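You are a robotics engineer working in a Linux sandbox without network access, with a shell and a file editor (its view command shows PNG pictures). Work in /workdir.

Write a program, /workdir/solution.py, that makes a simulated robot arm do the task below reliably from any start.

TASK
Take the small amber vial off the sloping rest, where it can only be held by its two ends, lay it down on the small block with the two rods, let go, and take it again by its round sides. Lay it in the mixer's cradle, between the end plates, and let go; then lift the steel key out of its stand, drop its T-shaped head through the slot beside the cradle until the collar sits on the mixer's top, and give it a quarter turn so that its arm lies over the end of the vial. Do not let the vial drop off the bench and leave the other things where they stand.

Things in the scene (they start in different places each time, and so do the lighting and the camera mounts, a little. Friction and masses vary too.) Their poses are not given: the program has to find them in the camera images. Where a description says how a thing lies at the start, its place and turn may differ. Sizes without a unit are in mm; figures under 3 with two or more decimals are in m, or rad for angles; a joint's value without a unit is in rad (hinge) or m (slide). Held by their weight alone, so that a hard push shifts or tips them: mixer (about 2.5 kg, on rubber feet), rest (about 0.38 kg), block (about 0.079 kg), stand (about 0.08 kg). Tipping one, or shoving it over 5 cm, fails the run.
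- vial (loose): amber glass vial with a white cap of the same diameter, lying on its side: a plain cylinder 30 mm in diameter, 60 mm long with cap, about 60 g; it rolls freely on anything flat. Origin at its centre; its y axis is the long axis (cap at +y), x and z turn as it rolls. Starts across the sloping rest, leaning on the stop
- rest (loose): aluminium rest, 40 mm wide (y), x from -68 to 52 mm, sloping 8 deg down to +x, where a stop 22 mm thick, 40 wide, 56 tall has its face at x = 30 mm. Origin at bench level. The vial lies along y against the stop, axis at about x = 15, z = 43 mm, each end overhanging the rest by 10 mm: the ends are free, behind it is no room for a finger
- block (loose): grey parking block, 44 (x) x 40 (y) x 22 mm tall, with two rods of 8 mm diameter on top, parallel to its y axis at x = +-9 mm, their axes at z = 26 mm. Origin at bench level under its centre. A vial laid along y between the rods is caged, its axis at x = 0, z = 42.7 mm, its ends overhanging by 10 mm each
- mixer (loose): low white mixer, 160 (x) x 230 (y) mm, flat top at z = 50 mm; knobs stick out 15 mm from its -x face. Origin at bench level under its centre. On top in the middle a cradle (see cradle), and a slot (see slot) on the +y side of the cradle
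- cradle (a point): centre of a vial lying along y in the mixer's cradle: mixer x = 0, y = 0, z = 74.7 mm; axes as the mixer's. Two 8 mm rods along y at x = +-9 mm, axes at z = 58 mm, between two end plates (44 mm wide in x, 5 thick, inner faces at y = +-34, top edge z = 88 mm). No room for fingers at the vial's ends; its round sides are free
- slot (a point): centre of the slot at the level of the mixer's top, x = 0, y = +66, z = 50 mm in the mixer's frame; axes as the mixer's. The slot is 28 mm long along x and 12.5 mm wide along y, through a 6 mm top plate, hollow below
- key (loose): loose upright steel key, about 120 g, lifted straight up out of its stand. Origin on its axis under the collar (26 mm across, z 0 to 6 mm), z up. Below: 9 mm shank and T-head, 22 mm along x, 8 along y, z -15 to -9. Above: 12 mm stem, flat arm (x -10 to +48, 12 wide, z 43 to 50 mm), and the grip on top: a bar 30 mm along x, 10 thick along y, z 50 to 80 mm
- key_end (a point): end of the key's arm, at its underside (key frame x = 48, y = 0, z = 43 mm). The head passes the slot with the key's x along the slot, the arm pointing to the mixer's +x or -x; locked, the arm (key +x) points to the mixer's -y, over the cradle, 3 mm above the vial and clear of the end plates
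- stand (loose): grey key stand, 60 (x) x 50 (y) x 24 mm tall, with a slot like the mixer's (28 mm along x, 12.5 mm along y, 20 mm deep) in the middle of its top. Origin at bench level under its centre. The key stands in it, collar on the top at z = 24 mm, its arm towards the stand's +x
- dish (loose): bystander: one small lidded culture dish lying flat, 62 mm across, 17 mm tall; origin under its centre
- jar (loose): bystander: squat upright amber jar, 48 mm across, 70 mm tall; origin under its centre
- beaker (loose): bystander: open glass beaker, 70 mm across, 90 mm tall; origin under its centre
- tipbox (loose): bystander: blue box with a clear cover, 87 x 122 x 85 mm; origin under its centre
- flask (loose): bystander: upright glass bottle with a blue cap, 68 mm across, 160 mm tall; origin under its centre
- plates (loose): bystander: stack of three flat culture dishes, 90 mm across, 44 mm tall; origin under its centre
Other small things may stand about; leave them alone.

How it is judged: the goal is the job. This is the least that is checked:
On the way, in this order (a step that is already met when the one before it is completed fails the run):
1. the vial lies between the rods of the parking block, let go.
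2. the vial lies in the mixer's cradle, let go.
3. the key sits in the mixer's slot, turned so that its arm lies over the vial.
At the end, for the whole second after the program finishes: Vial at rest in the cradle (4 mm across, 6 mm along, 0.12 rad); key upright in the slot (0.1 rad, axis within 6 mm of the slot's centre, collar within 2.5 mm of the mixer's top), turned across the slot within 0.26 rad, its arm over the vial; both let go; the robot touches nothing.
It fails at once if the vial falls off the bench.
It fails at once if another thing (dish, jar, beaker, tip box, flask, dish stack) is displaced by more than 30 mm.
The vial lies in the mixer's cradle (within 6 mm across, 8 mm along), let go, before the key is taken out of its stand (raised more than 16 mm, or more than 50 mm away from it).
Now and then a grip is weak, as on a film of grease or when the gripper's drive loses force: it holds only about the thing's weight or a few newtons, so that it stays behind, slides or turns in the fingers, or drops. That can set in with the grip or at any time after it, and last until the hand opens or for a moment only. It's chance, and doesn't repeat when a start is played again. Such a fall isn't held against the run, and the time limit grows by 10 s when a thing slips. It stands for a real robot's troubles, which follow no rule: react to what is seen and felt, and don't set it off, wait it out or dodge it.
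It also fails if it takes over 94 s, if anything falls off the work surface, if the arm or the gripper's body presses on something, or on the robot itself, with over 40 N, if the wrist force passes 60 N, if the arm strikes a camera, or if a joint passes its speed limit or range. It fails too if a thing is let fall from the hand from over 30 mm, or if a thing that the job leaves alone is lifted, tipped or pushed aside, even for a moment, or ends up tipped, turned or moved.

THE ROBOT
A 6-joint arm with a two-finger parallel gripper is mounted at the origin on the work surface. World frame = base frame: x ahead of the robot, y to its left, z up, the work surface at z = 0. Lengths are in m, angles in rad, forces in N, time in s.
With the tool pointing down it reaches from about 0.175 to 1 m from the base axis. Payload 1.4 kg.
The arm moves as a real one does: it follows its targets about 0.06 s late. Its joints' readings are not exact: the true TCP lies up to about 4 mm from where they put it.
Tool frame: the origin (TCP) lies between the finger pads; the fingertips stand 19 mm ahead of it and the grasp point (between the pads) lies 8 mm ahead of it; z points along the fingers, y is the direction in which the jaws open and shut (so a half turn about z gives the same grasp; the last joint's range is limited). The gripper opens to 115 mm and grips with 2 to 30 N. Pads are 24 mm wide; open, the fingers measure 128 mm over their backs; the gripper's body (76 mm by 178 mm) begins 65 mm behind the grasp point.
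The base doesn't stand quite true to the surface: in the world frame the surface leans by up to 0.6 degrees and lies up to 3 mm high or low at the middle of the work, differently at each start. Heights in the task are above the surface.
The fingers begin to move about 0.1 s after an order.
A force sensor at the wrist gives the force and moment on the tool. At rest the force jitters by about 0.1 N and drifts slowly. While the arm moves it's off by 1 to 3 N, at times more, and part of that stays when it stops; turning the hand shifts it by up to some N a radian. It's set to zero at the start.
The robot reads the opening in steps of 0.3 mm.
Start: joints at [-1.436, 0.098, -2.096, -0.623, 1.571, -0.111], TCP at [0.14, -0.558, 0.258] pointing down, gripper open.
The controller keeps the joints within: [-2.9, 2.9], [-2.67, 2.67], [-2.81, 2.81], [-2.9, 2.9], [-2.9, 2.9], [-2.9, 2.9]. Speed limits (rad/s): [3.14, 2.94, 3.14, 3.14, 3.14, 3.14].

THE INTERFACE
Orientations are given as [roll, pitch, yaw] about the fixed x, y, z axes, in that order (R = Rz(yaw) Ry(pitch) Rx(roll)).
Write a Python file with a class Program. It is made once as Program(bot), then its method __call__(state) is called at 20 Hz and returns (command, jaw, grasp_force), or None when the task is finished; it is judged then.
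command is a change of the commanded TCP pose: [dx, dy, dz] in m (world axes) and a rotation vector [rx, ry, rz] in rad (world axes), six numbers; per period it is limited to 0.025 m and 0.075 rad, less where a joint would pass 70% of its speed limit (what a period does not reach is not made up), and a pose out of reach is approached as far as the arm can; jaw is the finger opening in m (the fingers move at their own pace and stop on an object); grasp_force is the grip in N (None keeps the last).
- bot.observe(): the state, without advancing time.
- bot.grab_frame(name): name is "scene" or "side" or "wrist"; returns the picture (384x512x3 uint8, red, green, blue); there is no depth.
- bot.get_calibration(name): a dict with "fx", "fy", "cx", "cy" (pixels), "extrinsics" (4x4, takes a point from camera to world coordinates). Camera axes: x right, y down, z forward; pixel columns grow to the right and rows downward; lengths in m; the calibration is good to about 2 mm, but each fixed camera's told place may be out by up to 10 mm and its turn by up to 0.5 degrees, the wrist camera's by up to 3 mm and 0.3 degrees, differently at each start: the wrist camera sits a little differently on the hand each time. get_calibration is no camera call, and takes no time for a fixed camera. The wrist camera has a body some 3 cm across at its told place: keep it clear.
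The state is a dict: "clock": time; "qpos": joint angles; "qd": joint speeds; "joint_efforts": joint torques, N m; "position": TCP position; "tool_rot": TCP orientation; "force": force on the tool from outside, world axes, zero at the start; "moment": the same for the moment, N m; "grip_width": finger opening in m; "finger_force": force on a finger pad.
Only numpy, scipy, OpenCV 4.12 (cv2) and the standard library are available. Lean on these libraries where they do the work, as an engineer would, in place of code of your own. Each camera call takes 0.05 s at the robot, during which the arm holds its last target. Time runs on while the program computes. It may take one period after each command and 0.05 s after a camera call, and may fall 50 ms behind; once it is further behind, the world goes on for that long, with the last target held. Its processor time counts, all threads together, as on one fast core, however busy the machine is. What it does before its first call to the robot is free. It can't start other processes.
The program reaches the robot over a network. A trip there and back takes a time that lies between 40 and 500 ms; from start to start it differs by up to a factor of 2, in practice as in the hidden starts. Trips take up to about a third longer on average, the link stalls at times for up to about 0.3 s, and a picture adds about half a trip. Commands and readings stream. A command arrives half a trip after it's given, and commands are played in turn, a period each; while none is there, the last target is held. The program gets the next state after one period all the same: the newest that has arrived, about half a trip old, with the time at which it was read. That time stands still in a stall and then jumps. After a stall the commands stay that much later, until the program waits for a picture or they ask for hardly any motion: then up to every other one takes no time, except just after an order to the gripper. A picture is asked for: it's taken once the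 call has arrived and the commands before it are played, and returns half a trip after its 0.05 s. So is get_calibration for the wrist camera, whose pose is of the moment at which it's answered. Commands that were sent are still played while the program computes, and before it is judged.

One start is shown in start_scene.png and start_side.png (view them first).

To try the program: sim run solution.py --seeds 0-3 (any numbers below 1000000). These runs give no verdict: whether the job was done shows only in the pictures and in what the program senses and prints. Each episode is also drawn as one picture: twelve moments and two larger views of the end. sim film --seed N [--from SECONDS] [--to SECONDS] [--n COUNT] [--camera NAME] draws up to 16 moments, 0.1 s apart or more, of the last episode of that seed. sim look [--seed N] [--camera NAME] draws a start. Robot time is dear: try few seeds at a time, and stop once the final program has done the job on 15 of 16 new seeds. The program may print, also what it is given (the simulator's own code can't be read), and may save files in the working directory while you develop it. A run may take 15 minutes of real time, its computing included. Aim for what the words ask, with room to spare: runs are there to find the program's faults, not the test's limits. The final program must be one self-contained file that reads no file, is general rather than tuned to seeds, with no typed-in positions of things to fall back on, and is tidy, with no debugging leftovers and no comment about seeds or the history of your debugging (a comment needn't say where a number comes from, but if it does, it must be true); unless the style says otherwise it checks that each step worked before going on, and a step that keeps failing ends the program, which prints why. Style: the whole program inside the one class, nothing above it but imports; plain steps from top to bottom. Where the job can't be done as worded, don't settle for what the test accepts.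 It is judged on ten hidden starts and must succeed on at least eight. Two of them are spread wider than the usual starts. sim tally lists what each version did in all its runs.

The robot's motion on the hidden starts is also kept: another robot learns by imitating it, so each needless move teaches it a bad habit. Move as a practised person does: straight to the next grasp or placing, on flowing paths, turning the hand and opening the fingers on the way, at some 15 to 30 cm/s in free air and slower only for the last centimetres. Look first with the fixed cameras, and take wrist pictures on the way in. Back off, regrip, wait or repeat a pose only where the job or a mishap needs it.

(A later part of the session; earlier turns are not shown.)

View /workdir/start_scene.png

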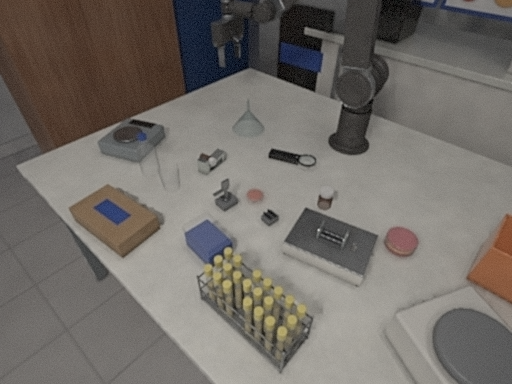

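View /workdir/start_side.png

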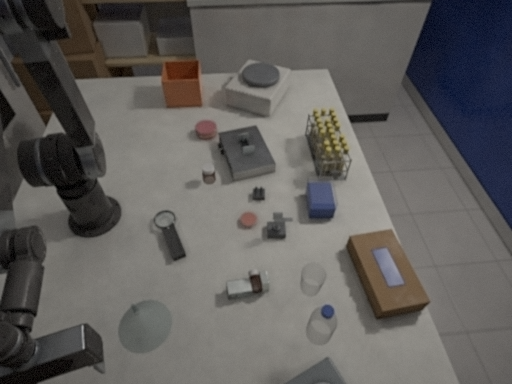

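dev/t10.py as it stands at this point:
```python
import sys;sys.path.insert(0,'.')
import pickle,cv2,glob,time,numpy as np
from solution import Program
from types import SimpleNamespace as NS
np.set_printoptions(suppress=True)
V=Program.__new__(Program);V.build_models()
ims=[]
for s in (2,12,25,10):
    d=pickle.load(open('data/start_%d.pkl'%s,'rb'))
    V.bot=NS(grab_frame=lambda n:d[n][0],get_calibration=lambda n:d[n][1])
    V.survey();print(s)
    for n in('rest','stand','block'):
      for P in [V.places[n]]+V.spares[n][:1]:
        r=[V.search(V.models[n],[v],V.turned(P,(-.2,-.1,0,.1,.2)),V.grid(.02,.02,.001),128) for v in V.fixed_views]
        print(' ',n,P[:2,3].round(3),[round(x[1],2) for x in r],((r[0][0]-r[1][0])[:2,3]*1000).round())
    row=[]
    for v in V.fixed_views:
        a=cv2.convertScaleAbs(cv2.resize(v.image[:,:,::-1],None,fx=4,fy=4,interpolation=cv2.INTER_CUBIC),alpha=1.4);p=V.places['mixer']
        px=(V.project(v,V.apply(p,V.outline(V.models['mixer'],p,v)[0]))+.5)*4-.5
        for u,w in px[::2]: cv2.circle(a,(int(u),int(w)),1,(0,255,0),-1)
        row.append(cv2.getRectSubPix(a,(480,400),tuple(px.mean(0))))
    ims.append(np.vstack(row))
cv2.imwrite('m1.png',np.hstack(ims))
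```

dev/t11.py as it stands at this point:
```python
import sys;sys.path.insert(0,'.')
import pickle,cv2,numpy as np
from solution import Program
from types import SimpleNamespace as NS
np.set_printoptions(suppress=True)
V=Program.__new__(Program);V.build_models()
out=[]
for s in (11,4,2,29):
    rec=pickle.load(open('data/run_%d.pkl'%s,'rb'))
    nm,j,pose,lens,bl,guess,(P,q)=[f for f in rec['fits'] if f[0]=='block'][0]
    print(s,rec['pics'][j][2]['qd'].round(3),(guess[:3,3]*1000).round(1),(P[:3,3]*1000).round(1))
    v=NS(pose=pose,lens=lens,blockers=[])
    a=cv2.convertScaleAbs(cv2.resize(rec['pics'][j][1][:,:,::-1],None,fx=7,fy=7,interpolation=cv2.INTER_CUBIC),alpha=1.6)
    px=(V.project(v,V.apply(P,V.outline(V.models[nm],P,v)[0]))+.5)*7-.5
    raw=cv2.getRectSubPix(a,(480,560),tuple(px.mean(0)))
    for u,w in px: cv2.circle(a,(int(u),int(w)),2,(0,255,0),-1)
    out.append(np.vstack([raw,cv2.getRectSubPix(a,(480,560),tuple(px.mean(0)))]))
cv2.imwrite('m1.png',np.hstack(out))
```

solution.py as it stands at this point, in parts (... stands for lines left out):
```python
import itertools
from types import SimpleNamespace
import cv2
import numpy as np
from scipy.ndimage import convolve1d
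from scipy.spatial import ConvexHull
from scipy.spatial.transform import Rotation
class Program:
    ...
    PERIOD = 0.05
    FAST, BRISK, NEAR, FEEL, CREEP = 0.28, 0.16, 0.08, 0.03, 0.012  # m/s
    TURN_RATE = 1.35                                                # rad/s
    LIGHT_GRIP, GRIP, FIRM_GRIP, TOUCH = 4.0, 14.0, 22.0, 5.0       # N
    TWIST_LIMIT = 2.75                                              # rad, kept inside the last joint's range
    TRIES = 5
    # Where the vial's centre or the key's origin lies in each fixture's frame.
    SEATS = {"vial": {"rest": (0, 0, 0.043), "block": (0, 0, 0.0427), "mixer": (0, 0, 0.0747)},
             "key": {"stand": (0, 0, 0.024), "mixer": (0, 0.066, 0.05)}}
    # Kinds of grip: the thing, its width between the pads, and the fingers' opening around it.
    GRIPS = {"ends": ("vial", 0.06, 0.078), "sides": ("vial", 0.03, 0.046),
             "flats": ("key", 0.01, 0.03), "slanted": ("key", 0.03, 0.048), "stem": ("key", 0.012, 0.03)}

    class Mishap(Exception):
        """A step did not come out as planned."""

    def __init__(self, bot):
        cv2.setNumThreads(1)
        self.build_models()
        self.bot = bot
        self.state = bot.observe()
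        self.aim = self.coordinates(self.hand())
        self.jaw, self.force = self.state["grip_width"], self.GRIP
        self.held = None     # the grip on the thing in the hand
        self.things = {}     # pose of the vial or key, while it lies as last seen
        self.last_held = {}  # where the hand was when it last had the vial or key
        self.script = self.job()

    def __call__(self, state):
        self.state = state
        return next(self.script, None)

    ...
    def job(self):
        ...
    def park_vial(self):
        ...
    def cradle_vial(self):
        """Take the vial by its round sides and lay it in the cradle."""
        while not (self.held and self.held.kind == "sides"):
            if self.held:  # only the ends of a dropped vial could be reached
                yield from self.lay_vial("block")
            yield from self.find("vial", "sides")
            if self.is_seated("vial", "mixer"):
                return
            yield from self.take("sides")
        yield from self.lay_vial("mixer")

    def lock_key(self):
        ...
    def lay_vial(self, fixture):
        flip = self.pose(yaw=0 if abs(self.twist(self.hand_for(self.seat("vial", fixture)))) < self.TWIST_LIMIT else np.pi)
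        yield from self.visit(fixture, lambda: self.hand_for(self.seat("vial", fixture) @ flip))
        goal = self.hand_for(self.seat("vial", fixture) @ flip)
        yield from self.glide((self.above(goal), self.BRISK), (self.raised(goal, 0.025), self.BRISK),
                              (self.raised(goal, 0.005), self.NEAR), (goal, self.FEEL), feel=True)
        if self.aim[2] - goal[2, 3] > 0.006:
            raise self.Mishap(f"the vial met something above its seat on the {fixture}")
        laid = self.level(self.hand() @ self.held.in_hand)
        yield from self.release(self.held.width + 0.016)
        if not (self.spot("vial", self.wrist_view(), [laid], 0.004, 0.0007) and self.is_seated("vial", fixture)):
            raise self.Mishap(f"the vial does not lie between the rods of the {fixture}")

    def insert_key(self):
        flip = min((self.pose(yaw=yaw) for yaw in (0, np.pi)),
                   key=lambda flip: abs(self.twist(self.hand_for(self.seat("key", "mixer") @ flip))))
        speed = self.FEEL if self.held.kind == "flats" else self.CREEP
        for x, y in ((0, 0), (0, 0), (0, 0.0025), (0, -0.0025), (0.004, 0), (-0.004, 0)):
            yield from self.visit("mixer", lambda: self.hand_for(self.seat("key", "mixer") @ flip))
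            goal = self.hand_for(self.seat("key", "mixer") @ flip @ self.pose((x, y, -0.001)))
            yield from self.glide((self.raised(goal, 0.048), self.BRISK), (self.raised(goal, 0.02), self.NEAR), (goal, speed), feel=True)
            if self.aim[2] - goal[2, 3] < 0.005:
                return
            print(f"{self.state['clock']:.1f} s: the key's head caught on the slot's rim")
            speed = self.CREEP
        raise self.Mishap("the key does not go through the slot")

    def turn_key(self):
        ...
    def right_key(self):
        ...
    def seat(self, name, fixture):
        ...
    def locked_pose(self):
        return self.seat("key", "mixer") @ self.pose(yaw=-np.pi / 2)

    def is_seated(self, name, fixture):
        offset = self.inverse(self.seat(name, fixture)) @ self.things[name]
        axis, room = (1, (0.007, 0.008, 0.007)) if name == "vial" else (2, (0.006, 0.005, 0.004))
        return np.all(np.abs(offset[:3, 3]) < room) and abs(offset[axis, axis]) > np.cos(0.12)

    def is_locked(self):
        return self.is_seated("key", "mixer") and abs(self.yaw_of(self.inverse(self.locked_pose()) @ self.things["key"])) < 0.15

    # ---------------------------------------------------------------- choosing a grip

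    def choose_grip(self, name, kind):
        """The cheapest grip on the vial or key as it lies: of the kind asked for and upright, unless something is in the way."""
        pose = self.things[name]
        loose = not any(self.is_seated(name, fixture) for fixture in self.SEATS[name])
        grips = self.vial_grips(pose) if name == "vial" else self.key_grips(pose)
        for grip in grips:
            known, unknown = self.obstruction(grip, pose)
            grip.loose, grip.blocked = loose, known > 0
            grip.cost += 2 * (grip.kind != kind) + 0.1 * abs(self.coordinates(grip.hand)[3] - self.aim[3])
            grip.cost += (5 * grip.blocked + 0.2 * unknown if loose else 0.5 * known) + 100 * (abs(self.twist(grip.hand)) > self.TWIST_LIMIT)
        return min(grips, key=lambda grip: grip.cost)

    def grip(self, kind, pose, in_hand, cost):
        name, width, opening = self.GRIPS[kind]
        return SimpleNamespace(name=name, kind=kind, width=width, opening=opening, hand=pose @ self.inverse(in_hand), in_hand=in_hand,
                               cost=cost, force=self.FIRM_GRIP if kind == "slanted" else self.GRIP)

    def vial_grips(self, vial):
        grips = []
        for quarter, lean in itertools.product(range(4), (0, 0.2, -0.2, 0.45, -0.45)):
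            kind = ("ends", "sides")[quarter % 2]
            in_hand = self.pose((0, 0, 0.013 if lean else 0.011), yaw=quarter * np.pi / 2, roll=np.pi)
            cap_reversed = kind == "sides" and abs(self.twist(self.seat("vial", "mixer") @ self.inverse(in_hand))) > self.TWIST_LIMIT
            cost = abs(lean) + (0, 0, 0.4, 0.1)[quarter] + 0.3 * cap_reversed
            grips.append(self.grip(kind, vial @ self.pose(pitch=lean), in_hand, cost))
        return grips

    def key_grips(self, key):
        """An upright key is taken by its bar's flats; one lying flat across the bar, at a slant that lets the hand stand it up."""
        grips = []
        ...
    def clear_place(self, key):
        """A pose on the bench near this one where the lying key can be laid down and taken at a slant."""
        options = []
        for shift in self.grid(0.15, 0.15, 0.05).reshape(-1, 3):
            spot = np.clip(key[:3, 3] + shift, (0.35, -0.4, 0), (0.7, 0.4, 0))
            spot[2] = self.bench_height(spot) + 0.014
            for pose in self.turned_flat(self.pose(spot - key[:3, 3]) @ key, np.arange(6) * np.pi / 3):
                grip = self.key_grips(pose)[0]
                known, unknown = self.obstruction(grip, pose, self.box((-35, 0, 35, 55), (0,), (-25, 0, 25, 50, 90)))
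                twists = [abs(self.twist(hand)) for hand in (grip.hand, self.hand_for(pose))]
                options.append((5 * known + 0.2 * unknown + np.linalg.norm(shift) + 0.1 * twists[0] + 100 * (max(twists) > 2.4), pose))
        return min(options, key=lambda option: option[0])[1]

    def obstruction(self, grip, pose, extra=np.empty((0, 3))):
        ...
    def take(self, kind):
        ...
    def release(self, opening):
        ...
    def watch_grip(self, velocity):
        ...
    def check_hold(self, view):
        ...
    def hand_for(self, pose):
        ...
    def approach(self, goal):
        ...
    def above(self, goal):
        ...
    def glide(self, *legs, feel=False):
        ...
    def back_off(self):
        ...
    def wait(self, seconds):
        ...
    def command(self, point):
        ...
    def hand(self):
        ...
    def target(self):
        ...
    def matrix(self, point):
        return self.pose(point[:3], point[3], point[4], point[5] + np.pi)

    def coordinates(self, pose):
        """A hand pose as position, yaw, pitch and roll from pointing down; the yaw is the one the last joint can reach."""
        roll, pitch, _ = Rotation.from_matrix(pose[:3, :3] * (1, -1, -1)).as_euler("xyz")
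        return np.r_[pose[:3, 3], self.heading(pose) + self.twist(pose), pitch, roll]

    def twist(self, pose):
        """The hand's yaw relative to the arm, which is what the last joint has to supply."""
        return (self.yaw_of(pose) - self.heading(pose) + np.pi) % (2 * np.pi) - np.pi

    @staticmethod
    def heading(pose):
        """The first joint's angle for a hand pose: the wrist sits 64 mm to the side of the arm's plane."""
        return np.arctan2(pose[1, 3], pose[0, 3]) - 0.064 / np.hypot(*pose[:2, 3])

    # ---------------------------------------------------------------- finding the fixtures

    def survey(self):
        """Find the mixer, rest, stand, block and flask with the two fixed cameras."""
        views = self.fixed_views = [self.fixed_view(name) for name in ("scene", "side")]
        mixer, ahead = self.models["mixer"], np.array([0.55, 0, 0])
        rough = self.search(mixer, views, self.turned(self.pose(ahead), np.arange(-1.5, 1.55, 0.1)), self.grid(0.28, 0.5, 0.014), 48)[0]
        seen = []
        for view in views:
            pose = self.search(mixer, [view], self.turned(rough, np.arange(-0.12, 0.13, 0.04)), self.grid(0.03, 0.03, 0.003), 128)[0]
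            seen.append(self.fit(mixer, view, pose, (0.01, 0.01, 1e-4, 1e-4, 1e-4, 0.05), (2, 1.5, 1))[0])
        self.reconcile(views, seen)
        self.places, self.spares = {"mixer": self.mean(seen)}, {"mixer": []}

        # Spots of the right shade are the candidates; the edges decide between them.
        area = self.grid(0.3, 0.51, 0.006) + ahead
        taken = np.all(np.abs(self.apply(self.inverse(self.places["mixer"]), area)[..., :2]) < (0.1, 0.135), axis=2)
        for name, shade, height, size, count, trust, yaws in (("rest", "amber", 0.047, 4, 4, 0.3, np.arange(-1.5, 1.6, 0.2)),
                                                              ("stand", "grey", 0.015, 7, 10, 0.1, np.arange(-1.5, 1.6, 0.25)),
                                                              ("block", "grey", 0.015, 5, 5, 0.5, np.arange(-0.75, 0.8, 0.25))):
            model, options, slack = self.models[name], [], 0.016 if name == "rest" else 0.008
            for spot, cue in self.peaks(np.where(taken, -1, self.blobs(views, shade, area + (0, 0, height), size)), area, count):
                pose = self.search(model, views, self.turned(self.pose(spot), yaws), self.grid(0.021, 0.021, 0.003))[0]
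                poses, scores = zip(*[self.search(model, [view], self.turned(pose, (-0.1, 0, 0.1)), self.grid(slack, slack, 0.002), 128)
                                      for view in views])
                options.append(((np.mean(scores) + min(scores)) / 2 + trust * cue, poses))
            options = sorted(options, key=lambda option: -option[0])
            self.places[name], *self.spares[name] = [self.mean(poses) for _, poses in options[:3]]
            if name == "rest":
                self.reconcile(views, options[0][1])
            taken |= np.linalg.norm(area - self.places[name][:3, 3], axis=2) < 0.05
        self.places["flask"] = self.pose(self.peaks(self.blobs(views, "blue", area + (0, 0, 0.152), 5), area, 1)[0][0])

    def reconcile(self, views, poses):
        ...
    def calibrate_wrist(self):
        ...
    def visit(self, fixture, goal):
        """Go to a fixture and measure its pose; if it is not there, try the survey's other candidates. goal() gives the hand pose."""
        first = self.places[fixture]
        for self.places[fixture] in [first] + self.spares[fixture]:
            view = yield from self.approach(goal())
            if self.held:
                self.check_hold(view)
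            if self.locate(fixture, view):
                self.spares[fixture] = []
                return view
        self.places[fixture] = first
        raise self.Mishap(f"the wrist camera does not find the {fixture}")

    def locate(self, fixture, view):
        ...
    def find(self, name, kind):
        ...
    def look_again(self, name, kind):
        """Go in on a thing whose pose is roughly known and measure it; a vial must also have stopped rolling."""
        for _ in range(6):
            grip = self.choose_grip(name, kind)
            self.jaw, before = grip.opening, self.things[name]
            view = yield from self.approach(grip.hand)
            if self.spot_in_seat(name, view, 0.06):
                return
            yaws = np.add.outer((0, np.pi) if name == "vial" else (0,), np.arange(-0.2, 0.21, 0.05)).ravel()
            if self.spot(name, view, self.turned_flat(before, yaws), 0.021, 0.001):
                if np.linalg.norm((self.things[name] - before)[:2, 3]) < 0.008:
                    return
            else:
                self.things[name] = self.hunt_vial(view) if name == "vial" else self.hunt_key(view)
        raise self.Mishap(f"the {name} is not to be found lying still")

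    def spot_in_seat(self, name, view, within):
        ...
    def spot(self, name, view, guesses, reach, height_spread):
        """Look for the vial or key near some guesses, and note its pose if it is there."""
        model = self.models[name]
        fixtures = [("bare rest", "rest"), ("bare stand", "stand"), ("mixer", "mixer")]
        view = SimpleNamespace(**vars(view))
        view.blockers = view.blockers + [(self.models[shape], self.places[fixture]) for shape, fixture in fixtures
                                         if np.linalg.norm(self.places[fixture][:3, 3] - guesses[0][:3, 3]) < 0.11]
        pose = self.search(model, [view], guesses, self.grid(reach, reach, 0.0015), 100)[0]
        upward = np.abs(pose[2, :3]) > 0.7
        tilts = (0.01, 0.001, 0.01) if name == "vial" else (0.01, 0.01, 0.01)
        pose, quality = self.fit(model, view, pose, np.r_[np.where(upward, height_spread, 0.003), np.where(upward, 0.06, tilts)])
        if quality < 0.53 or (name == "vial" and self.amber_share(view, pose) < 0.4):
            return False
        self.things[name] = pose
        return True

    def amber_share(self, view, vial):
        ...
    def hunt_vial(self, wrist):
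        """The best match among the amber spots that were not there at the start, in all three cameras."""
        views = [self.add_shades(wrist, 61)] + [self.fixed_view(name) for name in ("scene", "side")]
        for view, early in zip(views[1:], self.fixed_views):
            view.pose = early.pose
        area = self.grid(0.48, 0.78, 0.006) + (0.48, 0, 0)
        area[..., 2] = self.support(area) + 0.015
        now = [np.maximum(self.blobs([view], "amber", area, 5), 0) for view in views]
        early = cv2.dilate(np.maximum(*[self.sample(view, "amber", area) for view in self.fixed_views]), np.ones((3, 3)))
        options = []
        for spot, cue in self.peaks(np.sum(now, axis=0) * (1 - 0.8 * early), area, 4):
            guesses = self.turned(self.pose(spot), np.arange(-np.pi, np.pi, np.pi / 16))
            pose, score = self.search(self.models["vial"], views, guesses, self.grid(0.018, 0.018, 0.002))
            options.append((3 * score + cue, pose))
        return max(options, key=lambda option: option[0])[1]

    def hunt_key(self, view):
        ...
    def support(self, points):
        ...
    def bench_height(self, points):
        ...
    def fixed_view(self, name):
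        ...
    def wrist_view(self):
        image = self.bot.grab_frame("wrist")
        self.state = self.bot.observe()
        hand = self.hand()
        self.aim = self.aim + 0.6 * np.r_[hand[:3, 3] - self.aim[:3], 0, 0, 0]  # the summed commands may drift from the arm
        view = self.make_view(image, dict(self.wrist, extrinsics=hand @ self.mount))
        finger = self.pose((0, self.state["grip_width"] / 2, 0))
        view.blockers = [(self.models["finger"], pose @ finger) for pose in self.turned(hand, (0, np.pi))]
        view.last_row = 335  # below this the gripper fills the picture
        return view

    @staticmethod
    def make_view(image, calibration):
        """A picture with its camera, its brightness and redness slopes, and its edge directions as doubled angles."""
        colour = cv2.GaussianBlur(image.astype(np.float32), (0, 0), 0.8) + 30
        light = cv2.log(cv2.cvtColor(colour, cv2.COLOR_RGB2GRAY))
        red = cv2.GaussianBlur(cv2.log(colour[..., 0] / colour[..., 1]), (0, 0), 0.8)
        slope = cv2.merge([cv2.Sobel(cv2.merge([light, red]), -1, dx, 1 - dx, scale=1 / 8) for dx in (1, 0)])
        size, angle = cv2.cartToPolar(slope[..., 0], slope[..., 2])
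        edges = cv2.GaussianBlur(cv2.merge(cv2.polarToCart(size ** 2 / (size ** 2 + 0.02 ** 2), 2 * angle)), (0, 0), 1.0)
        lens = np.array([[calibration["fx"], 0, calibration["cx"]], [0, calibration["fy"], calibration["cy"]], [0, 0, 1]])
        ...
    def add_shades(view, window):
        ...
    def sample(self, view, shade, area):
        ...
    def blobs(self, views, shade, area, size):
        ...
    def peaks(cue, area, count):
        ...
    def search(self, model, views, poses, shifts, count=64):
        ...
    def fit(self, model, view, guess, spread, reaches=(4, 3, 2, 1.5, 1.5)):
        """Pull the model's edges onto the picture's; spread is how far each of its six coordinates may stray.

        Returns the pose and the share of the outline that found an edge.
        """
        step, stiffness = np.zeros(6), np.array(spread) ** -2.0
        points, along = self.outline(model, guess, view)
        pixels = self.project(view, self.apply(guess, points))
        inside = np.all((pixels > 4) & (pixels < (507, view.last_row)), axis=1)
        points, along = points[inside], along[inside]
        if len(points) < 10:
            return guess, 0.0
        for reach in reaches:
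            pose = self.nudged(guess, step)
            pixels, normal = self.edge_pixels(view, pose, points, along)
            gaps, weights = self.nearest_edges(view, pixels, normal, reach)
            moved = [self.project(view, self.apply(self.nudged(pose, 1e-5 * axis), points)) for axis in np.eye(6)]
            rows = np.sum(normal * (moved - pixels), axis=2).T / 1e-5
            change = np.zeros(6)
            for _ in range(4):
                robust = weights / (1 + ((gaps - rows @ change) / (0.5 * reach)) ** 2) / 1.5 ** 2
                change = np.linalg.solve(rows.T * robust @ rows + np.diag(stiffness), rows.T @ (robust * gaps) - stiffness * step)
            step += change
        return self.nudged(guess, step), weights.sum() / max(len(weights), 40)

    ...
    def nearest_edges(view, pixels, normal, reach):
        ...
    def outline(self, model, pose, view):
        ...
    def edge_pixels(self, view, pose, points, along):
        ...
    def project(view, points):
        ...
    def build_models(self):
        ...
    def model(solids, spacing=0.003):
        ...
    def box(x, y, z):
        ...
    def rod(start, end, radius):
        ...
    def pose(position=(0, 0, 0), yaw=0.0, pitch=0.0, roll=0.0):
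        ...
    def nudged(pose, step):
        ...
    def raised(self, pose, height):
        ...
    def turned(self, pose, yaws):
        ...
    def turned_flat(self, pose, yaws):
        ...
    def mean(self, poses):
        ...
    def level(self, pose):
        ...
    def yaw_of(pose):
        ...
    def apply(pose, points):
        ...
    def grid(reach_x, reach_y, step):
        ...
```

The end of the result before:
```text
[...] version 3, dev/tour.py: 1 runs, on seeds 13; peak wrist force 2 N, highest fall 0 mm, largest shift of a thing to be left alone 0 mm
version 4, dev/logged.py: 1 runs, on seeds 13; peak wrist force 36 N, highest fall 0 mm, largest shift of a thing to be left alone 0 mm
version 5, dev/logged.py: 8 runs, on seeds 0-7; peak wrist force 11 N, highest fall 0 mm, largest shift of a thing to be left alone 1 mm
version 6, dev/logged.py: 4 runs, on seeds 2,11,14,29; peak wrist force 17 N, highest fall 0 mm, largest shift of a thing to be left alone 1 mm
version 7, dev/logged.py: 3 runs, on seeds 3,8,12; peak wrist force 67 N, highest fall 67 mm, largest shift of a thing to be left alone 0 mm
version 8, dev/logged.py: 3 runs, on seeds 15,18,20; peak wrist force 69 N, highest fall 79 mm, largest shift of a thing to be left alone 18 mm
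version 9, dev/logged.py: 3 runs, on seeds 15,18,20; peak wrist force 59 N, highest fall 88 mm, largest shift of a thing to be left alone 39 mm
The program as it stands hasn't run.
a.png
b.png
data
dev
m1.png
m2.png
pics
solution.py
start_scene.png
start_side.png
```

```bash
cd /workdir && cat > dev/t10.py <<'E'
import pickle,numpy as np
from scipy.spatial.transform import Rotation as R
r=pickle.load(open('data/run_20.pkl','rb'))
for st,aim,jaw,h in r['log'][::25]:
    z=R.from_euler('xyz',st['tool_rot']).as_matrix()[:,2]; w=st['position']-0.25*z
    print('%.1f'%st['clock'],np.round(st['qpos'],2),'wr %.3f wz %.3f'%(np.hypot(*w[:2]),w[2]),np.round(st['position'],3),np.round(aim[3:],2),h, np.round(np.linalg.norm(st['force'])))
print(r['places']); 
c=r['cal']['wrist']['extrinsics']; st=r['pics'][2][2]; H=np.eye(4);H[:3,:3]=R.from_euler('xyz',st['tool_rot']).as_matrix();H[:3,3]=st['position']; print((np.linalg.inv(H)@c).round(3))
E
python3 dev/t10.py; ls pics | tail -30
```

```text
0.0 [-1.44  0.1  -2.1  -0.62  1.57 -0.11] wr 0.575 wz 0.507 [ 0.14  -0.558  0.257] [-1.32  0.    0.  ] None 0.0
2.1 [-0.99  0.14 -2.24 -0.81  1.57 -0.35] wr 0.541 wz 0.445 [ 0.35  -0.413  0.195] [-0.51  0.    0.  ] None 0.0
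3.3 [-0.51  0.45 -2.03 -0.9   1.57 -0.61] wr 0.634 wz 0.378 [ 0.581 -0.255  0.128] [0.1 0.  0. ] None 1.0
4.9 [-0.46  0.63 -1.99 -1.05  1.57 -0.56] wr 0.649 wz 0.301 [ 0.607 -0.231  0.051] [ 0.1 -0.   0. ] None 1.0
6.1 [-0.55  0.32 -2.21 -0.96  1.57 -0.41] wr 0.564 wz 0.385 [ 0.512 -0.237  0.135] [-0.23 -0.    0.  ] vial 1.0
7.7 [-0.63  0.42 -2.34 -1.2   1.57 -0.39] wr 0.514 wz 0.318 [ 0.45  -0.25   0.068] [-0.24 -0.01  0.  ] vial 1.0
9.1 [-0.63  0.38 -2.34 -1.16  1.57 -0.77] wr 0.514 wz 0.333 [ 0.451 -0.25   0.083] [ 0.37 -0.    0.  ] None 1.0
10.3 [-0.63  0.47 -2.33 -1.23  1.57 -1.96] wr 0.516 wz 0.304 [ 0.452 -0.25   0.054] [ 1.33  0.   -0.  ] None 1.0
11.6 [-0.5   0.16 -2.37 -0.96  1.57 -1.88] wr 0.496 wz 0.401 [ 0.463 -0.182  0.151] [ 1.4  0.  -0. ] vial 2.0
12.8 [ 0.16  0.23 -2.29 -0.94  1.57 -1.43] wr 0.531 wz 0.400 [0.512 0.145 0.15 ] [1.58 0.   0.  ] vial 1.0
14.3 [ 0.22  0.42 -2.26 -1.12  1.57 -1.37] wr 0.545 wz 0.336 [0.516 0.181 0.086] [ 1.59  0.   -0.01] vial 1.0
15.7 [ 0.09  0.14 -2.36 -0.94  1.57 -1.15] wr 0.499 wz 0.410 [0.489 0.108 0.16 ] [ 1.04  0.   -0.01] None 2.0
17.0 [-0.41 -0.02 -2.54 -0.95  1.57 -0.71] wr 0.424 wz 0.408 [ 0.41  -0.108  0.158] [ 0.3 -0.  -0. ] None 1.0
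18.3 [-0.43  0.23 -2.53 -1.21  1.57 -0.75] wr 0.436 wz 0.346 [ 0.422 -0.122  0.096] [ 0.32 -0.01 -0.01] key 1.0
19.5 [-0.07 -0.04 -2.43 -0.83  1.57 -0.24] wr 0.458 wz 0.447 [0.459 0.034 0.197] [ 0.14 -0.01 -0.  ] key 2.0
20.9 [ 0.11  0.03 -2.34 -0.8   1.57  0.04] wr 0.494 wz 0.451 [0.481 0.118 0.201] [ 0.07 -0.   -0.  ] None 1.0
23.4 [ 0.    0.04 -2.37 -0.81  1.55 -0.8 ] wr 0.488 wz 0.435 [0.477 0.06  0.185] [1.02 0.04 0.  ] None 1.0
24.6 [-0.04  0.21 -2.41 -1.11  1.5  -2.29] wr 0.482 wz 0.387 [0.495 0.029 0.138] [2.49 0.11 0.  ] None 1.0
26.2 [-0.12  0.51 -2.43 -1.46  1.52 -2.62] wr 0.466 wz 0.291 [ 0.486 -0.005  0.043] [2.49 0.11 0.  ] None 1.0
27.5 [-0.12  0.58 -2.42 -1.52  1.52 -2.62] wr 0.467 wz 0.274 [ 0.488 -0.006  0.025] [2.49 0.11 0.  ] None 1.0
28.8 [-0.12  0.21 -2.44 -1.17  1.52 -2.62] wr 0.466 wz 0.383 [ 0.487 -0.005  0.134] [2.48 0.11 0.  ] key 1.0
30.1 [-0.13 -0.03 -2.41 -0.79  1.46 -1.44] wr 0.468 wz 0.445 [ 0.461 -0.018  0.196] [0.9  0.11 0.  ] key 2.0
31.3 [-0.24 -0.12 -2.44 -0.64  1.58  0.1 ] wr 0.452 wz 0.446 [ 0.425 -0.036  0.197] [-0.79  0.11  0.  ] key 1.0
32.6 [-0.36 -0.24 -2.59 -0.79  1.68  1.67] wr 0.383 wz 0.445 [ 0.387 -0.055  0.197] [-2.48  0.11  0.  ] key 1.0
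34.1 [-0.47 -0.27 -2.76 -0.99  1.65  2.28] wr 0.323 wz 0.414 [ 0.337 -0.08   0.165] [-2.74  0.11  0.  ] key 2.0
35.3 [-0.47  0.52 -2.76 -1.78  1.65  2.27] wr 0.324 wz 0.282 [ 0.336 -0.082  0.034] [-2.74  0.11  0.  ] key 1.0
36.6 [-0.47  0.58 -2.75 -1.83  1.65  2.27] wr 0.323 wz 0.273 [ 0.335 -0.081  0.024] [-2.74  0.11  0.  ] None 1.0
37.9 [-0.4  -0.09 -2.74 -1.07  1.5   1.69] wr 0.345 wz 0.374 [ 0.33  -0.083  0.125] [-1.8  -0.15  0.  ] None 1.0
39.1 [-0.31  0.31 -2.81 -1.86  1.34  0.61] wr 0.295 wz 0.351 [ 0.348 -0.091  0.119] [-0.67 -0.46 -0.  ] None 1.0
40.4 [-0.73  0.89 -2.81 -2.61  2.1  -0.78] wr 0.231 wz 0.296 [ 0.353 -0.097  0.104] [ 0.39 -0.76 -0.  ] None 1.0
42.9 [-0.83  0.32 -2.79 -1.59  2.3  -1.52] wr 0.316 wz 0.298 [ 0.361 -0.108  0.111] [ 1.15 -0.69 -0.  ] None 1.0
45.4 [-0.65  0.09 -2.41 -0.41  1.93 -2.63] wr 0.478 wz 0.317 [ 0.366 -0.113  0.114] [ 1.9  -0.62 -0.  ] None 2.0
46.7 [-0.82  0.44 -2.81 -1.97  2.27 -1.17] wr 0.287 wz 0.317 [ 0.369 -0.121  0.133] [ 0.34 -0.76  0.01] None 2.0
49.1 [-0.44  0.77 -2.66 -2.56  1.43  0.15] wr 0.277 wz 0.316 [ 0.403 -0.148  0.127] [-0.83 -0.71  0.01] None 2.0
50.4 [-0.31  0.3  -2.21 -0.63  0.99  2.08] wr 0.572 wz 0.327 [ 0.463 -0.194  0.128] [-2.52 -0.64  0.  ] None 1.0
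52.5 [-0.49  0.46 -1.82 -0.13  1.39  2.84] wr 0.704 wz 0.332 [ 0.513 -0.237  0.127] [-3.21 -0.61 -0.  ] None 1.0
53.8 [-0.24  0.5  -2.14 -1.05  0.83  1.59] wr 0.598 wz 0.305 [ 0.554 -0.2    0.12 ] [-1.65 -0.75  0.01] None 1.0
56.5 [-0.29  0.53 -2.19 -1.4   1.15  0.97] wr 0.558 wz 0.337 [ 0.579 -0.185  0.116] [-1.18 -0.38  0.01] None 0.0
57.7 [-0.41  0.47 -1.88 -0.48  1.55  0.01] wr 0.694 wz 0.363 [ 0.593 -0.192  0.123] [-0.29  0.39  0.01] None 1.0
60.1 [-0.36  0.61 -1.57 -0.03  1.38 -0.25] wr 0.789 wz 0.332 [ 0.619 -0.201  0.127] [-0.04  0.61  0.01] None 1.0
61.4 [-0.37  0.14 -2.13 -0.4   1.45 -0.3 ] wr 0.581 wz 0.428 [ 0.485 -0.144  0.191] [-0.04  0.27  0.  ] None 1.0
64.0 [-0.41 -0.43 -2.66 -0.66  1.55 -0.36] wr 0.344 wz 0.460 [ 0.335 -0.081  0.21 ] [-0.04 -0.01  0.  ] None 1.0
65.2 [-0.77  0.48 -2.81 -2.06  2.18 -1.02] wr 0.280 wz 0.323 [ 0.37  -0.114  0.129] [ 0.39 -0.76  0.  ] None 2.0
67.7 [-0.83 -0.02 -2.58 -0.66  2.22 -2.1 ] wr 0.409 wz 0.327 [ 0.365 -0.13   0.14 ] [ 1.44 -0.76 -0.  ] None 2.0
70.3 [-0.77  0.05 -2.39 -0.28  2.02 -2.56] wr 0.478 wz 0.322 [ 0.355 -0.139  0.135] [ 1.51 -0.76 -0.  ] None 2.0
71.5 [-0.91  0.43 -2.81 -1.89  2.26 -1.22] wr 0.293 wz 0.310 [ 0.353 -0.149  0.122] [ 0.42 -0.76 -0.  ] None 1.0
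72.9 [-0.91  1.07 -2.73 -2.44  2.27 -1.24] wr 0.267 wz 0.211 [ 0.336 -0.127  0.023] [ 0.43 -0.76 -0.  ] None 21.0
74.3 [-0.9   0.73 -2.81 -2.18  2.26 -1.22] wr 0.274 wz 0.271 [ 0.341 -0.13   0.083] [ 0.43 -0.76 -0.  ] None 2.0
75.5 [-0.59 -0.27 -2.7  -0.92  1.68 -0.99] wr 0.344 wz 0.430 [ 0.343 -0.13   0.182] [ 0.43 -0.   -0.  ] None 1.0
78.0 [-0.83  0.27 -2.81 -1.74  2.13 -1.15] wr 0.298 wz 0.337 [ 0.355 -0.142  0.131] [ 0.39 -0.76  0.  ] None 2.0
80.4 [-0.88  0.74 -2.81 -2.3   2.22 -1.03] wr 0.263 wz 0.288 [ 0.346 -0.134  0.099] [ 0.3  -0.76  0.  ] None 1.0
81.6 [-0.77  0.06 -2.48 -0.52  1.98 -2.44] wr 0.453 wz 0.319 [ 0.35  -0.143  0.112] [ 1.85 -0.62 -0.  ] None 1.0
84.4 [-0.78  0.02 -2.47 -0.45  1.94 -2.51] wr 0.454 wz 0.330 [ 0.34  -0.149  0.123] [ 1.28 -0.67 -0.  ] None 2.0
86.0 [-0.92  0.53 -2.81 -1.98  2.26 -1.21] wr 0.288 wz 0.295 [ 0.346 -0.148  0.105] [ 0.41 -0.76 -0.  ] None 1.0
87.2 [-0.92  1.   -2.78 -2.4   2.26 -1.23] wr 0.260 wz 0.230 [ 0.327 -0.122  0.04 ] [ 0.43 -0.76 -0.01] None 2.0
88.7 [-0.95  1.17 -2.79 -2.59  2.28 -1.24] wr 0.233 wz 0.219 [ 0.309 -0.108  0.032] [ 0.4  -0.76 -0.  ] None 39.0
89.9 [-0.85  0.79 -2.81 -2.3   2.24 -1.11] wr 0.263 wz 0.275 [ 0.346 -0.116  0.086] [ 0.4  -0.76 -0.  ] None 1.0
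{'mixer': array([[ 9.99785044e-01, -1.83906324e-02, -9.57339330e-03,
         5.16806132e-01],
       [ 1.84195117e-02,  9.99826032e-01,  2.93723708e-03,
         1.80272521e-01],
       [ 9.51771019e-03, -3.11294293e-03,  9.99949860e-01,
         5.12875439e-04],
       [ 0.00000000e+00,  0.00000000e+00,  0.00000000e+00,
         1.00000000e+00]]), 'rest': array([[ 0.99542788, -0.0954941 , -0.00205296,  0.60644713],
       [ 0.09548823,  0.99542664, -0.00279224, -0.23071892],
       [ 0.00231022,  0.00258343,  0.99999399, -0.00327346],
       [ 0.        ,  0.        ,  0.        ,  1.        ]]), 'stand': array([[ 0.95024296, -0.31146717, -0.00514927,  0.42287942],
       [ 0.31148069,  0.95025026,  0.00205419, -0.12175909],
       [ 0.00425328, -0.00355588,  0.99998463, -0.00166887],
       [ 0.        ,  0.        ,  0.        ,  1.        ]]), 'block': array([[ 9.71694518e-01,  2.36200651e-01, -4.36072221e-03,
         4.50985670e-01],
       [-2.36198865e-01,  9.71704294e-01,  9.27494379e-04,
        -2.49574554e-01],
       [ 4.45640728e-03,  1.28756433e-04,  9.99990062e-01,
        -1.56598559e-03],
       [ 0.00000000e+00,  0.00000000e+00,  0.00000000e+00,
         1.00000000e+00]]), 'flask': array([[ 1.        ,  0.        ,  0.        ,  0.67072356],
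       [ 0.        ,  1.        ,  0.        , -0.42835946],
       [ 0.        ,  0.        ,  1.        , -0.00163673],
       [ 0.        ,  0.        ,  0.        ,  1.        ]])}
[[-0.    -0.954 -0.3    0.08 ]
 [ 1.    -0.001  0.001 -0.008]
 [-0.001 -0.3    0.954 -0.131]
 [ 0.     0.     0.     1.   ]]
film_48_14.png
film_48_2.png
film_48_29.png
film_51_12.png
film_51_3.png
film_51_8.png
film_54_15.png
film_54_18.png
film_54_20.png
film_57_15.png
film_57_18.png
film_57_20.png
look_1.png
look_10.png
look_11.png
look_12.png
look_13.png
look_14.png
look_15.png
look_16.png
look_17.png
look_18.png
look_2.png
look_3.png
look_4.png
look_5.png
look_6.png
look_7.png
look_8.png
look_9.png
```

```bash
cd /workdir && cp solution.py dev/solution_v9.py && cat > dev/edit1.py <<'E'
s=open('solution.py').read()
def rep(a,b,n=1):
    global s
    assert s.count(a)==n,(a,s.count(a))
    s=s.replace(a,b)
rep('''"sides": ("vial", 0.03, 0.046),
''','''"sides": ("vial", 0.03, 0.046), "tilted": ("vial", 0.03, 0.05),
''')
rep('''        self.held = None     # the grip on the thing in the hand
        self.things = {}     # pose of the vial or key, while it lies as last seen
        self.last_held = {}  # where the hand was when it last had the vial or key
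''','''        self.held = None        # the grip on the thing in the hand
        self.last_grip = None   # the grip last tried
        self.things = {}        # pose of the vial or key, while it lies as last seen
        self.last_held = {}     # where the hand was when it last had the vial or key
        self.places = {}        # pose of each fixture
        self.spares = {}        # other places where a fixture may stand, until it has been seen from close by
        self.fixed_views = []   # the fixed cameras' pictures of the start
        self.wrist, self.mount = None, None  # the wrist camera's calibration, and its pose on the hand
''')
rep("            if self.held:  # only the ends of a dropped vial could be reached\n","            if self.held:  # a dropped vial that had to be taken some other way goes back to the block first\n")
rep('''        flip = self.pose(yaw=0 if abs(self.twist(self.hand_for(self.seat("vial", fixture)))) < self.TWIST_LIMIT else np.pi)
''','''        flip = self.pose(yaw=0 if self.reachable(self.hand_for(self.seat("vial", fixture))) else np.pi)
''')
rep('''        flip = min((self.pose(yaw=yaw) for yaw in (0, np.pi)),
                   key=lambda flip: abs(self.twist(self.hand_for(self.seat("key", "mixer") @ flip))))
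''','''        hands = {yaw: self.hand_for(self.seat("key", "mixer") @ self.pose(yaw=yaw)) for yaw in (0, np.pi)}
        flip = self.pose(yaw=min(hands, key=lambda yaw: abs(self.twist(hands[yaw])) + 10 * (not self.reachable(hands[yaw]))))
''')
rep('''            grip.loose, grip.blocked = loose, known > 0
            grip.cost += 2 * (grip.kind != kind) + 0.1 * abs(self.coordinates(grip.hand)[3] - self.aim[3])
            grip.cost += (5 * grip.blocked + 0.2 * unknown if loose else 0.5 * known) + 100 * (abs(self.twist(grip.hand)) > self.TWIST_LIMIT)
''','''            grip.loose, grip.blocked = loose, known > 0
            grip.cost += 2 * (grip.kind != kind) + 0.1 * abs(self.coordinates(grip.hand)[3] - self.aim[3])
            grip.cost += 5 * grip.blocked + 0.2 * unknown if loose else 0.5 * known
            grip.cost += 100 * (not self.reachable(grip.hand))
''')
rep('''    def vial_grips(self, vial):
        grips = []
''','''    def vial_grips(self, vial):
        """A lying vial is taken by its ends or sides; one that has landed on its end, at a tilt that lets the hand lay it flat."""
        grips = []
        if self.on_end(vial):
            up = np.sign(vial[2, 1])
            in_hand = self.pose((0, 0, 0.011), yaw=up * np.pi / 2, roll=np.pi) @ self.pose(roll=up * 0.75) @ self.pose((0, -up * 0.005, 0))
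            return [self.grip("tilted", vial @ self.pose(pitch=turn), in_hand, 0.0) for turn in np.arange(12) * np.pi / 6]
''')
rep('''    def is_locked(self):''','''    @staticmethod
    def on_end(vial):
        return abs(vial[2, 1]) > 0.7

    def is_locked(self):''')
rep('''(0.35, -0.4, 0), (0.7, 0.4, 0))''','''(0.42, -0.4, 0), (0.7, 0.4, 0))''')
rep('''                twists = [abs(self.twist(hand)) for hand in (grip.hand, self.hand_for(pose))]
                options.append((5 * known + 0.2 * unknown + np.linalg.norm(shift) + 0.1 * twists[0] + 100 * (max(twists) > 2.4), pose))
''','''                cost = 5 * known + 0.2 * unknown + np.linalg.norm(shift) + 0.1 * abs(self.coordinates(self.hand_for(pose))[3] - self.aim[3])
                options.append((cost + 100 * (not all(self.reachable(hand, 0.2) for hand in (grip.hand, self.hand_for(pose)))), pose))
''')
rep('''    def twist(self, pose):''','''    def reachable(self, pose, margin=0.0):
        """Whether the last joint can supply this hand pose's yaw, and the elbow can fold far enough for its wrist."""
        wrist = self.apply(pose, np.array([0, 0, -0.2]))
        return abs(self.twist(pose)) < self.TWIST_LIMIT - margin and np.hypot(*wrist[:2]) > 0.31 * (1 + margin)

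    def twist(self, pose):''')
rep('''        self.places, self.spares = {"mixer": self.mean(seen)}, {"mixer": []}
''','''        self.places["mixer"], self.spares["mixer"] = self.mean(seen), []
''')
rep('''        for self.places[fixture] in [first] + self.spares[fixture]:
''','''        for candidate in [first] + self.spares[fixture]:
            self.places[fixture] = candidate
''')
rep('''        for _ in range(6):
            grip = self.choose_grip(name, kind)
            self.jaw, before = grip.opening, self.things[name]
            view = yield from self.approach(grip.hand)
''','''        for _ in range(4):
            grip = self.choose_grip(name, kind)
            self.jaw, before = grip.opening, self.things[name]
            view = yield from self.approach(self.matrix(self.coordinates(grip.hand) * (1, 1, 1, 1, 0, 0)))
''')
rep('''(name == "vial" and self.amber_share(view, pose) < 0.4)''','''(name == "vial" and not self.on_end(pose) and self.amber_share(view, pose) < 0.4)''')
rep('''np.arange(-np.pi, np.pi, np.pi / 16))
''','''np.arange(-np.pi, np.pi, np.pi / 16))
            guesses += [self.pose(spot + (0, 0, 0.015), roll=roll) for roll in (np.pi / 2, -np.pi / 2)]
''')
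rep('''        self.aim = self.aim + 0.6 * np.r_[hand[:3, 3] - self.aim[:3], 0, 0, 0]  # the summed commands may drift from the arm
''','''        # The summed commands drift from the arm where a joint limits it; a small difference is partly just the arm's lag.
        drift = self.coordinates(hand) - self.aim
        drift[3] = (drift[3] + np.pi) % (2 * np.pi) - np.pi
        self.aim = self.aim + np.where(np.abs(drift) > (0.004, 0.004, 0.004, 0.03, 0.03, 0.03), 1, (0.6, 0.6, 0.6, 0, 0, 0)) * drift
''')
open('solution.py','w').write(s)
E
python3 dev/edit1.py && cat > dev/t11.py <<'E'
import sys; sys.path.insert(0,'.')
import numpy as np, pickle
from solution import Program as P
np.set_printoptions(suppress=True,precision=3)
p=P.__new__(P); p.build_models()
for roll in (np.pi/2,-np.pi/2):
    v=p.pose((0.5,0,0.03),roll=roll)
    g=p.vial_grips(v)[0]
    print(g.hand, 'cam', p.apply(g.hand,np.array([.08,0,-.131])))
    h=p.pose((0.5,0,0.043))@p.inverse(g.in_hand); print(h,'cam',p.apply(h,np.array([.08,0,-.131])))
r=pickle.load(open('data/run_18.pkl','rb'))
for i,(n,im,st) in enumerate(r['pics']): print(i,n,round(st['clock'],1),st['position'].round(3))
E
python3 dev/t11.py
```

```text
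[[ 0.     1.     0.     0.5  ]
 [ 0.682 -0.     0.732 -0.008]
 [ 0.732 -0.    -0.682  0.042]
 [ 0.     0.     0.     1.   ]] cam [ 0.5   -0.049  0.19 ]
[[ 0.     1.     0.     0.5  ]
 [ 0.732 -0.    -0.682  0.012]
 [-0.682  0.    -0.732  0.051]
 [ 0.     0.     0.     1.   ]] cam [0.5   0.16  0.092]
[[ 0.    -1.    -0.     0.5  ]
 [-0.682 -0.    -0.732  0.008]
 [ 0.732  0.    -0.682  0.042]
 [ 0.     0.     0.     1.   ]] cam [0.5   0.049 0.19 ]
[[ 0.    -1.    -0.     0.5  ]
 [-0.732 -0.     0.682 -0.012]
 [-0.682 -0.    -0.732  0.051]
 [ 0.     0.     0.     1.   ]] cam [ 0.5   -0.16   0.092]
0 scene 0.1 [ 0.14  -0.557  0.256]
1 side 0.3 [ 0.14  -0.557  0.256]
2 wrist 0.9 [ 0.14  -0.557  0.256]
3 wrist 3.7 [ 0.434 -0.183  0.129]
4 wrist 6.9 [ 0.522 -0.049  0.134]
5 wrist 8.5 [ 0.534 -0.033  0.057]
6 wrist 11.7 [ 0.534 -0.033  0.055]
7 wrist 15.2 [0.525 0.18  0.147]
8 wrist 16.2 [0.525 0.165 0.21 ]
9 scene 16.4 [0.525 0.165 0.21 ]
10 side 16.6 [0.525 0.165 0.21 ]
11 wrist 18.4 [0.498 0.096 0.14 ]
12 scene 18.6 [0.498 0.096 0.139]
13 side 18.7 [0.498 0.096 0.139]
14 wrist 19.6 [0.512 0.089 0.139]
15 scene 19.8 [0.511 0.09  0.139]
16 side 19.9 [0.511 0.09  0.139]
17 wrist 22.2 [0.534 0.085 0.135]
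18 scene 22.3 [0.534 0.085 0.135]
19 side 22.5 [0.534 0.085 0.135]
20 wrist 27.4 [0.555 0.107 0.145]
21 wrist 33.5 [ 0.522 -0.017  0.134]
22 wrist 35.1 [ 0.535 -0.034  0.054]
23 wrist 39.2 [0.524 0.179 0.147]
24 wrist 40.8 [0.522 0.195 0.087]
25 wrist 43.4 [ 0.59  -0.141  0.16 ]
26 wrist 47.5 [0.526 0.241 0.197]
27 wrist 51.3 [0.536 0.258 0.125]
```

```bash
cd /workdir && cat > dev/edit2.py <<'E'
s=open('solution.py').read()
def rep(a,b,n=1):
    global s
    assert s.count(a)==n,(a,s.count(a))
    s=s.replace(a,b)
rep('''        flip = self.pose(yaw=0 if self.reachable(self.hand_for(self.seat("vial", fixture))) else np.pi)
''','''        flip = min(self.turned(np.eye(4), (0, np.pi)), key=lambda flip: self.strain(self.hand_for(self.seat("vial", fixture) @ flip)))
''')
rep('''            grip.cost += 100 * (not self.reachable(grip.hand))
''','''            grip.cost += self.strain(grip.hand)
''')
rep('''10 * (not self.reachable(hands[yaw]))''','self.strain(hands[yaw])')
rep('''cost + 100 * (not all(self.reachable(hand, 0.2) for hand in (grip.hand, self.hand_for(pose))))''','''cost + self.strain(grip.hand, 0.15) + self.strain(self.hand_for(pose), 0.15)''')
rep('''    def reachable(self, pose, margin=0.0):
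        """Whether the last joint can supply this hand pose's yaw, and the elbow can fold far enough for its wrist."""
        wrist = self.apply(pose, np.array([0, 0, -0.2]))
        return abs(self.twist(pose)) < self.TWIST_LIMIT - margin and np.hypot(*wrist[:2]) > 0.31 * (1 + margin)
''','''    def strain(self, pose, margin=0.0):
        """A cost for a hand pose beyond the last joint's range, or with the wrist nearer the base than the elbow can fold."""
        wrist = self.apply(pose, np.array([0, 0, -0.2]))
        return 100 * (abs(self.twist(pose)) > self.TWIST_LIMIT * (1 - margin)) + 20 * (np.hypot(*wrist[:2]) < 0.31 * (1 + margin))
''')
open('solution.py','w').write(s)
E
python3 dev/edit2.py && cat > dev/t11.py <<'E'
import sys; sys.path.insert(0,'.')
import numpy as np, pickle, cv2
from solution import Program as P
np.set_printoptions(suppress=True,precision=3)
r=pickle.load(open('data/run_18.pkl','rb'))
class B:
    i={}
    def observe(s): return s.st
    def get_calibration(s,n): return r['cal'][n]
    def grab_frame(s,n):
        _,im,s.st=r['pics'][s.i[n]]; return im
b=B(); b.st=r['pics'][0][2]; b.i=dict(scene=0,side=1,wrist=2)
p=P(b); p.survey(); p.calibrate_wrist(); p.places=r['places']
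ims=[]
for w in (8,11,14,17):
    b.i=dict(wrist=w,scene=w+1,side=w+2); v=p.wrist_view(); pose=p.hunt_vial(v); print(w,pose[:3,3],pose[2,1])
    ok=p.spot('vial',v,p.turned_flat(pose,(0,np.pi)),0.021,0.001); print(ok,p.things.get('vial',np.eye(4))[:3,3])
    im=v.image.copy(); q=p.things.pop('vial',pose); print(p.fit(p.models['vial'],v,q,[1e-4]*6)[1])
    for u in p.project(v,p.apply(q,p.outline(p.models['vial'],q,v)[0])): cv2.circle(im,tuple(int(x) for x in u.round()),1,(0,255,0),-1)
    ims.append(im)
cv2.imwrite('m1.png',np.vstack([np.hstack(ims[:2]),np.hstack(ims[2:])])[...,::-1])
E
python3 dev/t11.py
```

View /workdir/m1.png

```text
8 [0.526 0.104 0.083] -1.0
True [0.526 0.097 0.083]
0.666498719823977
11 [0.528 0.096 0.083] -1.0
True [0.529 0.097 0.083]
0.597019943774454
14 [0.53  0.096 0.083] -1.0
False [0. 0. 0.]
0.4097758979502997
17 [0.56  0.106 0.068] 0.0
True [0.559 0.105 0.067]
0.9218008185227905
```

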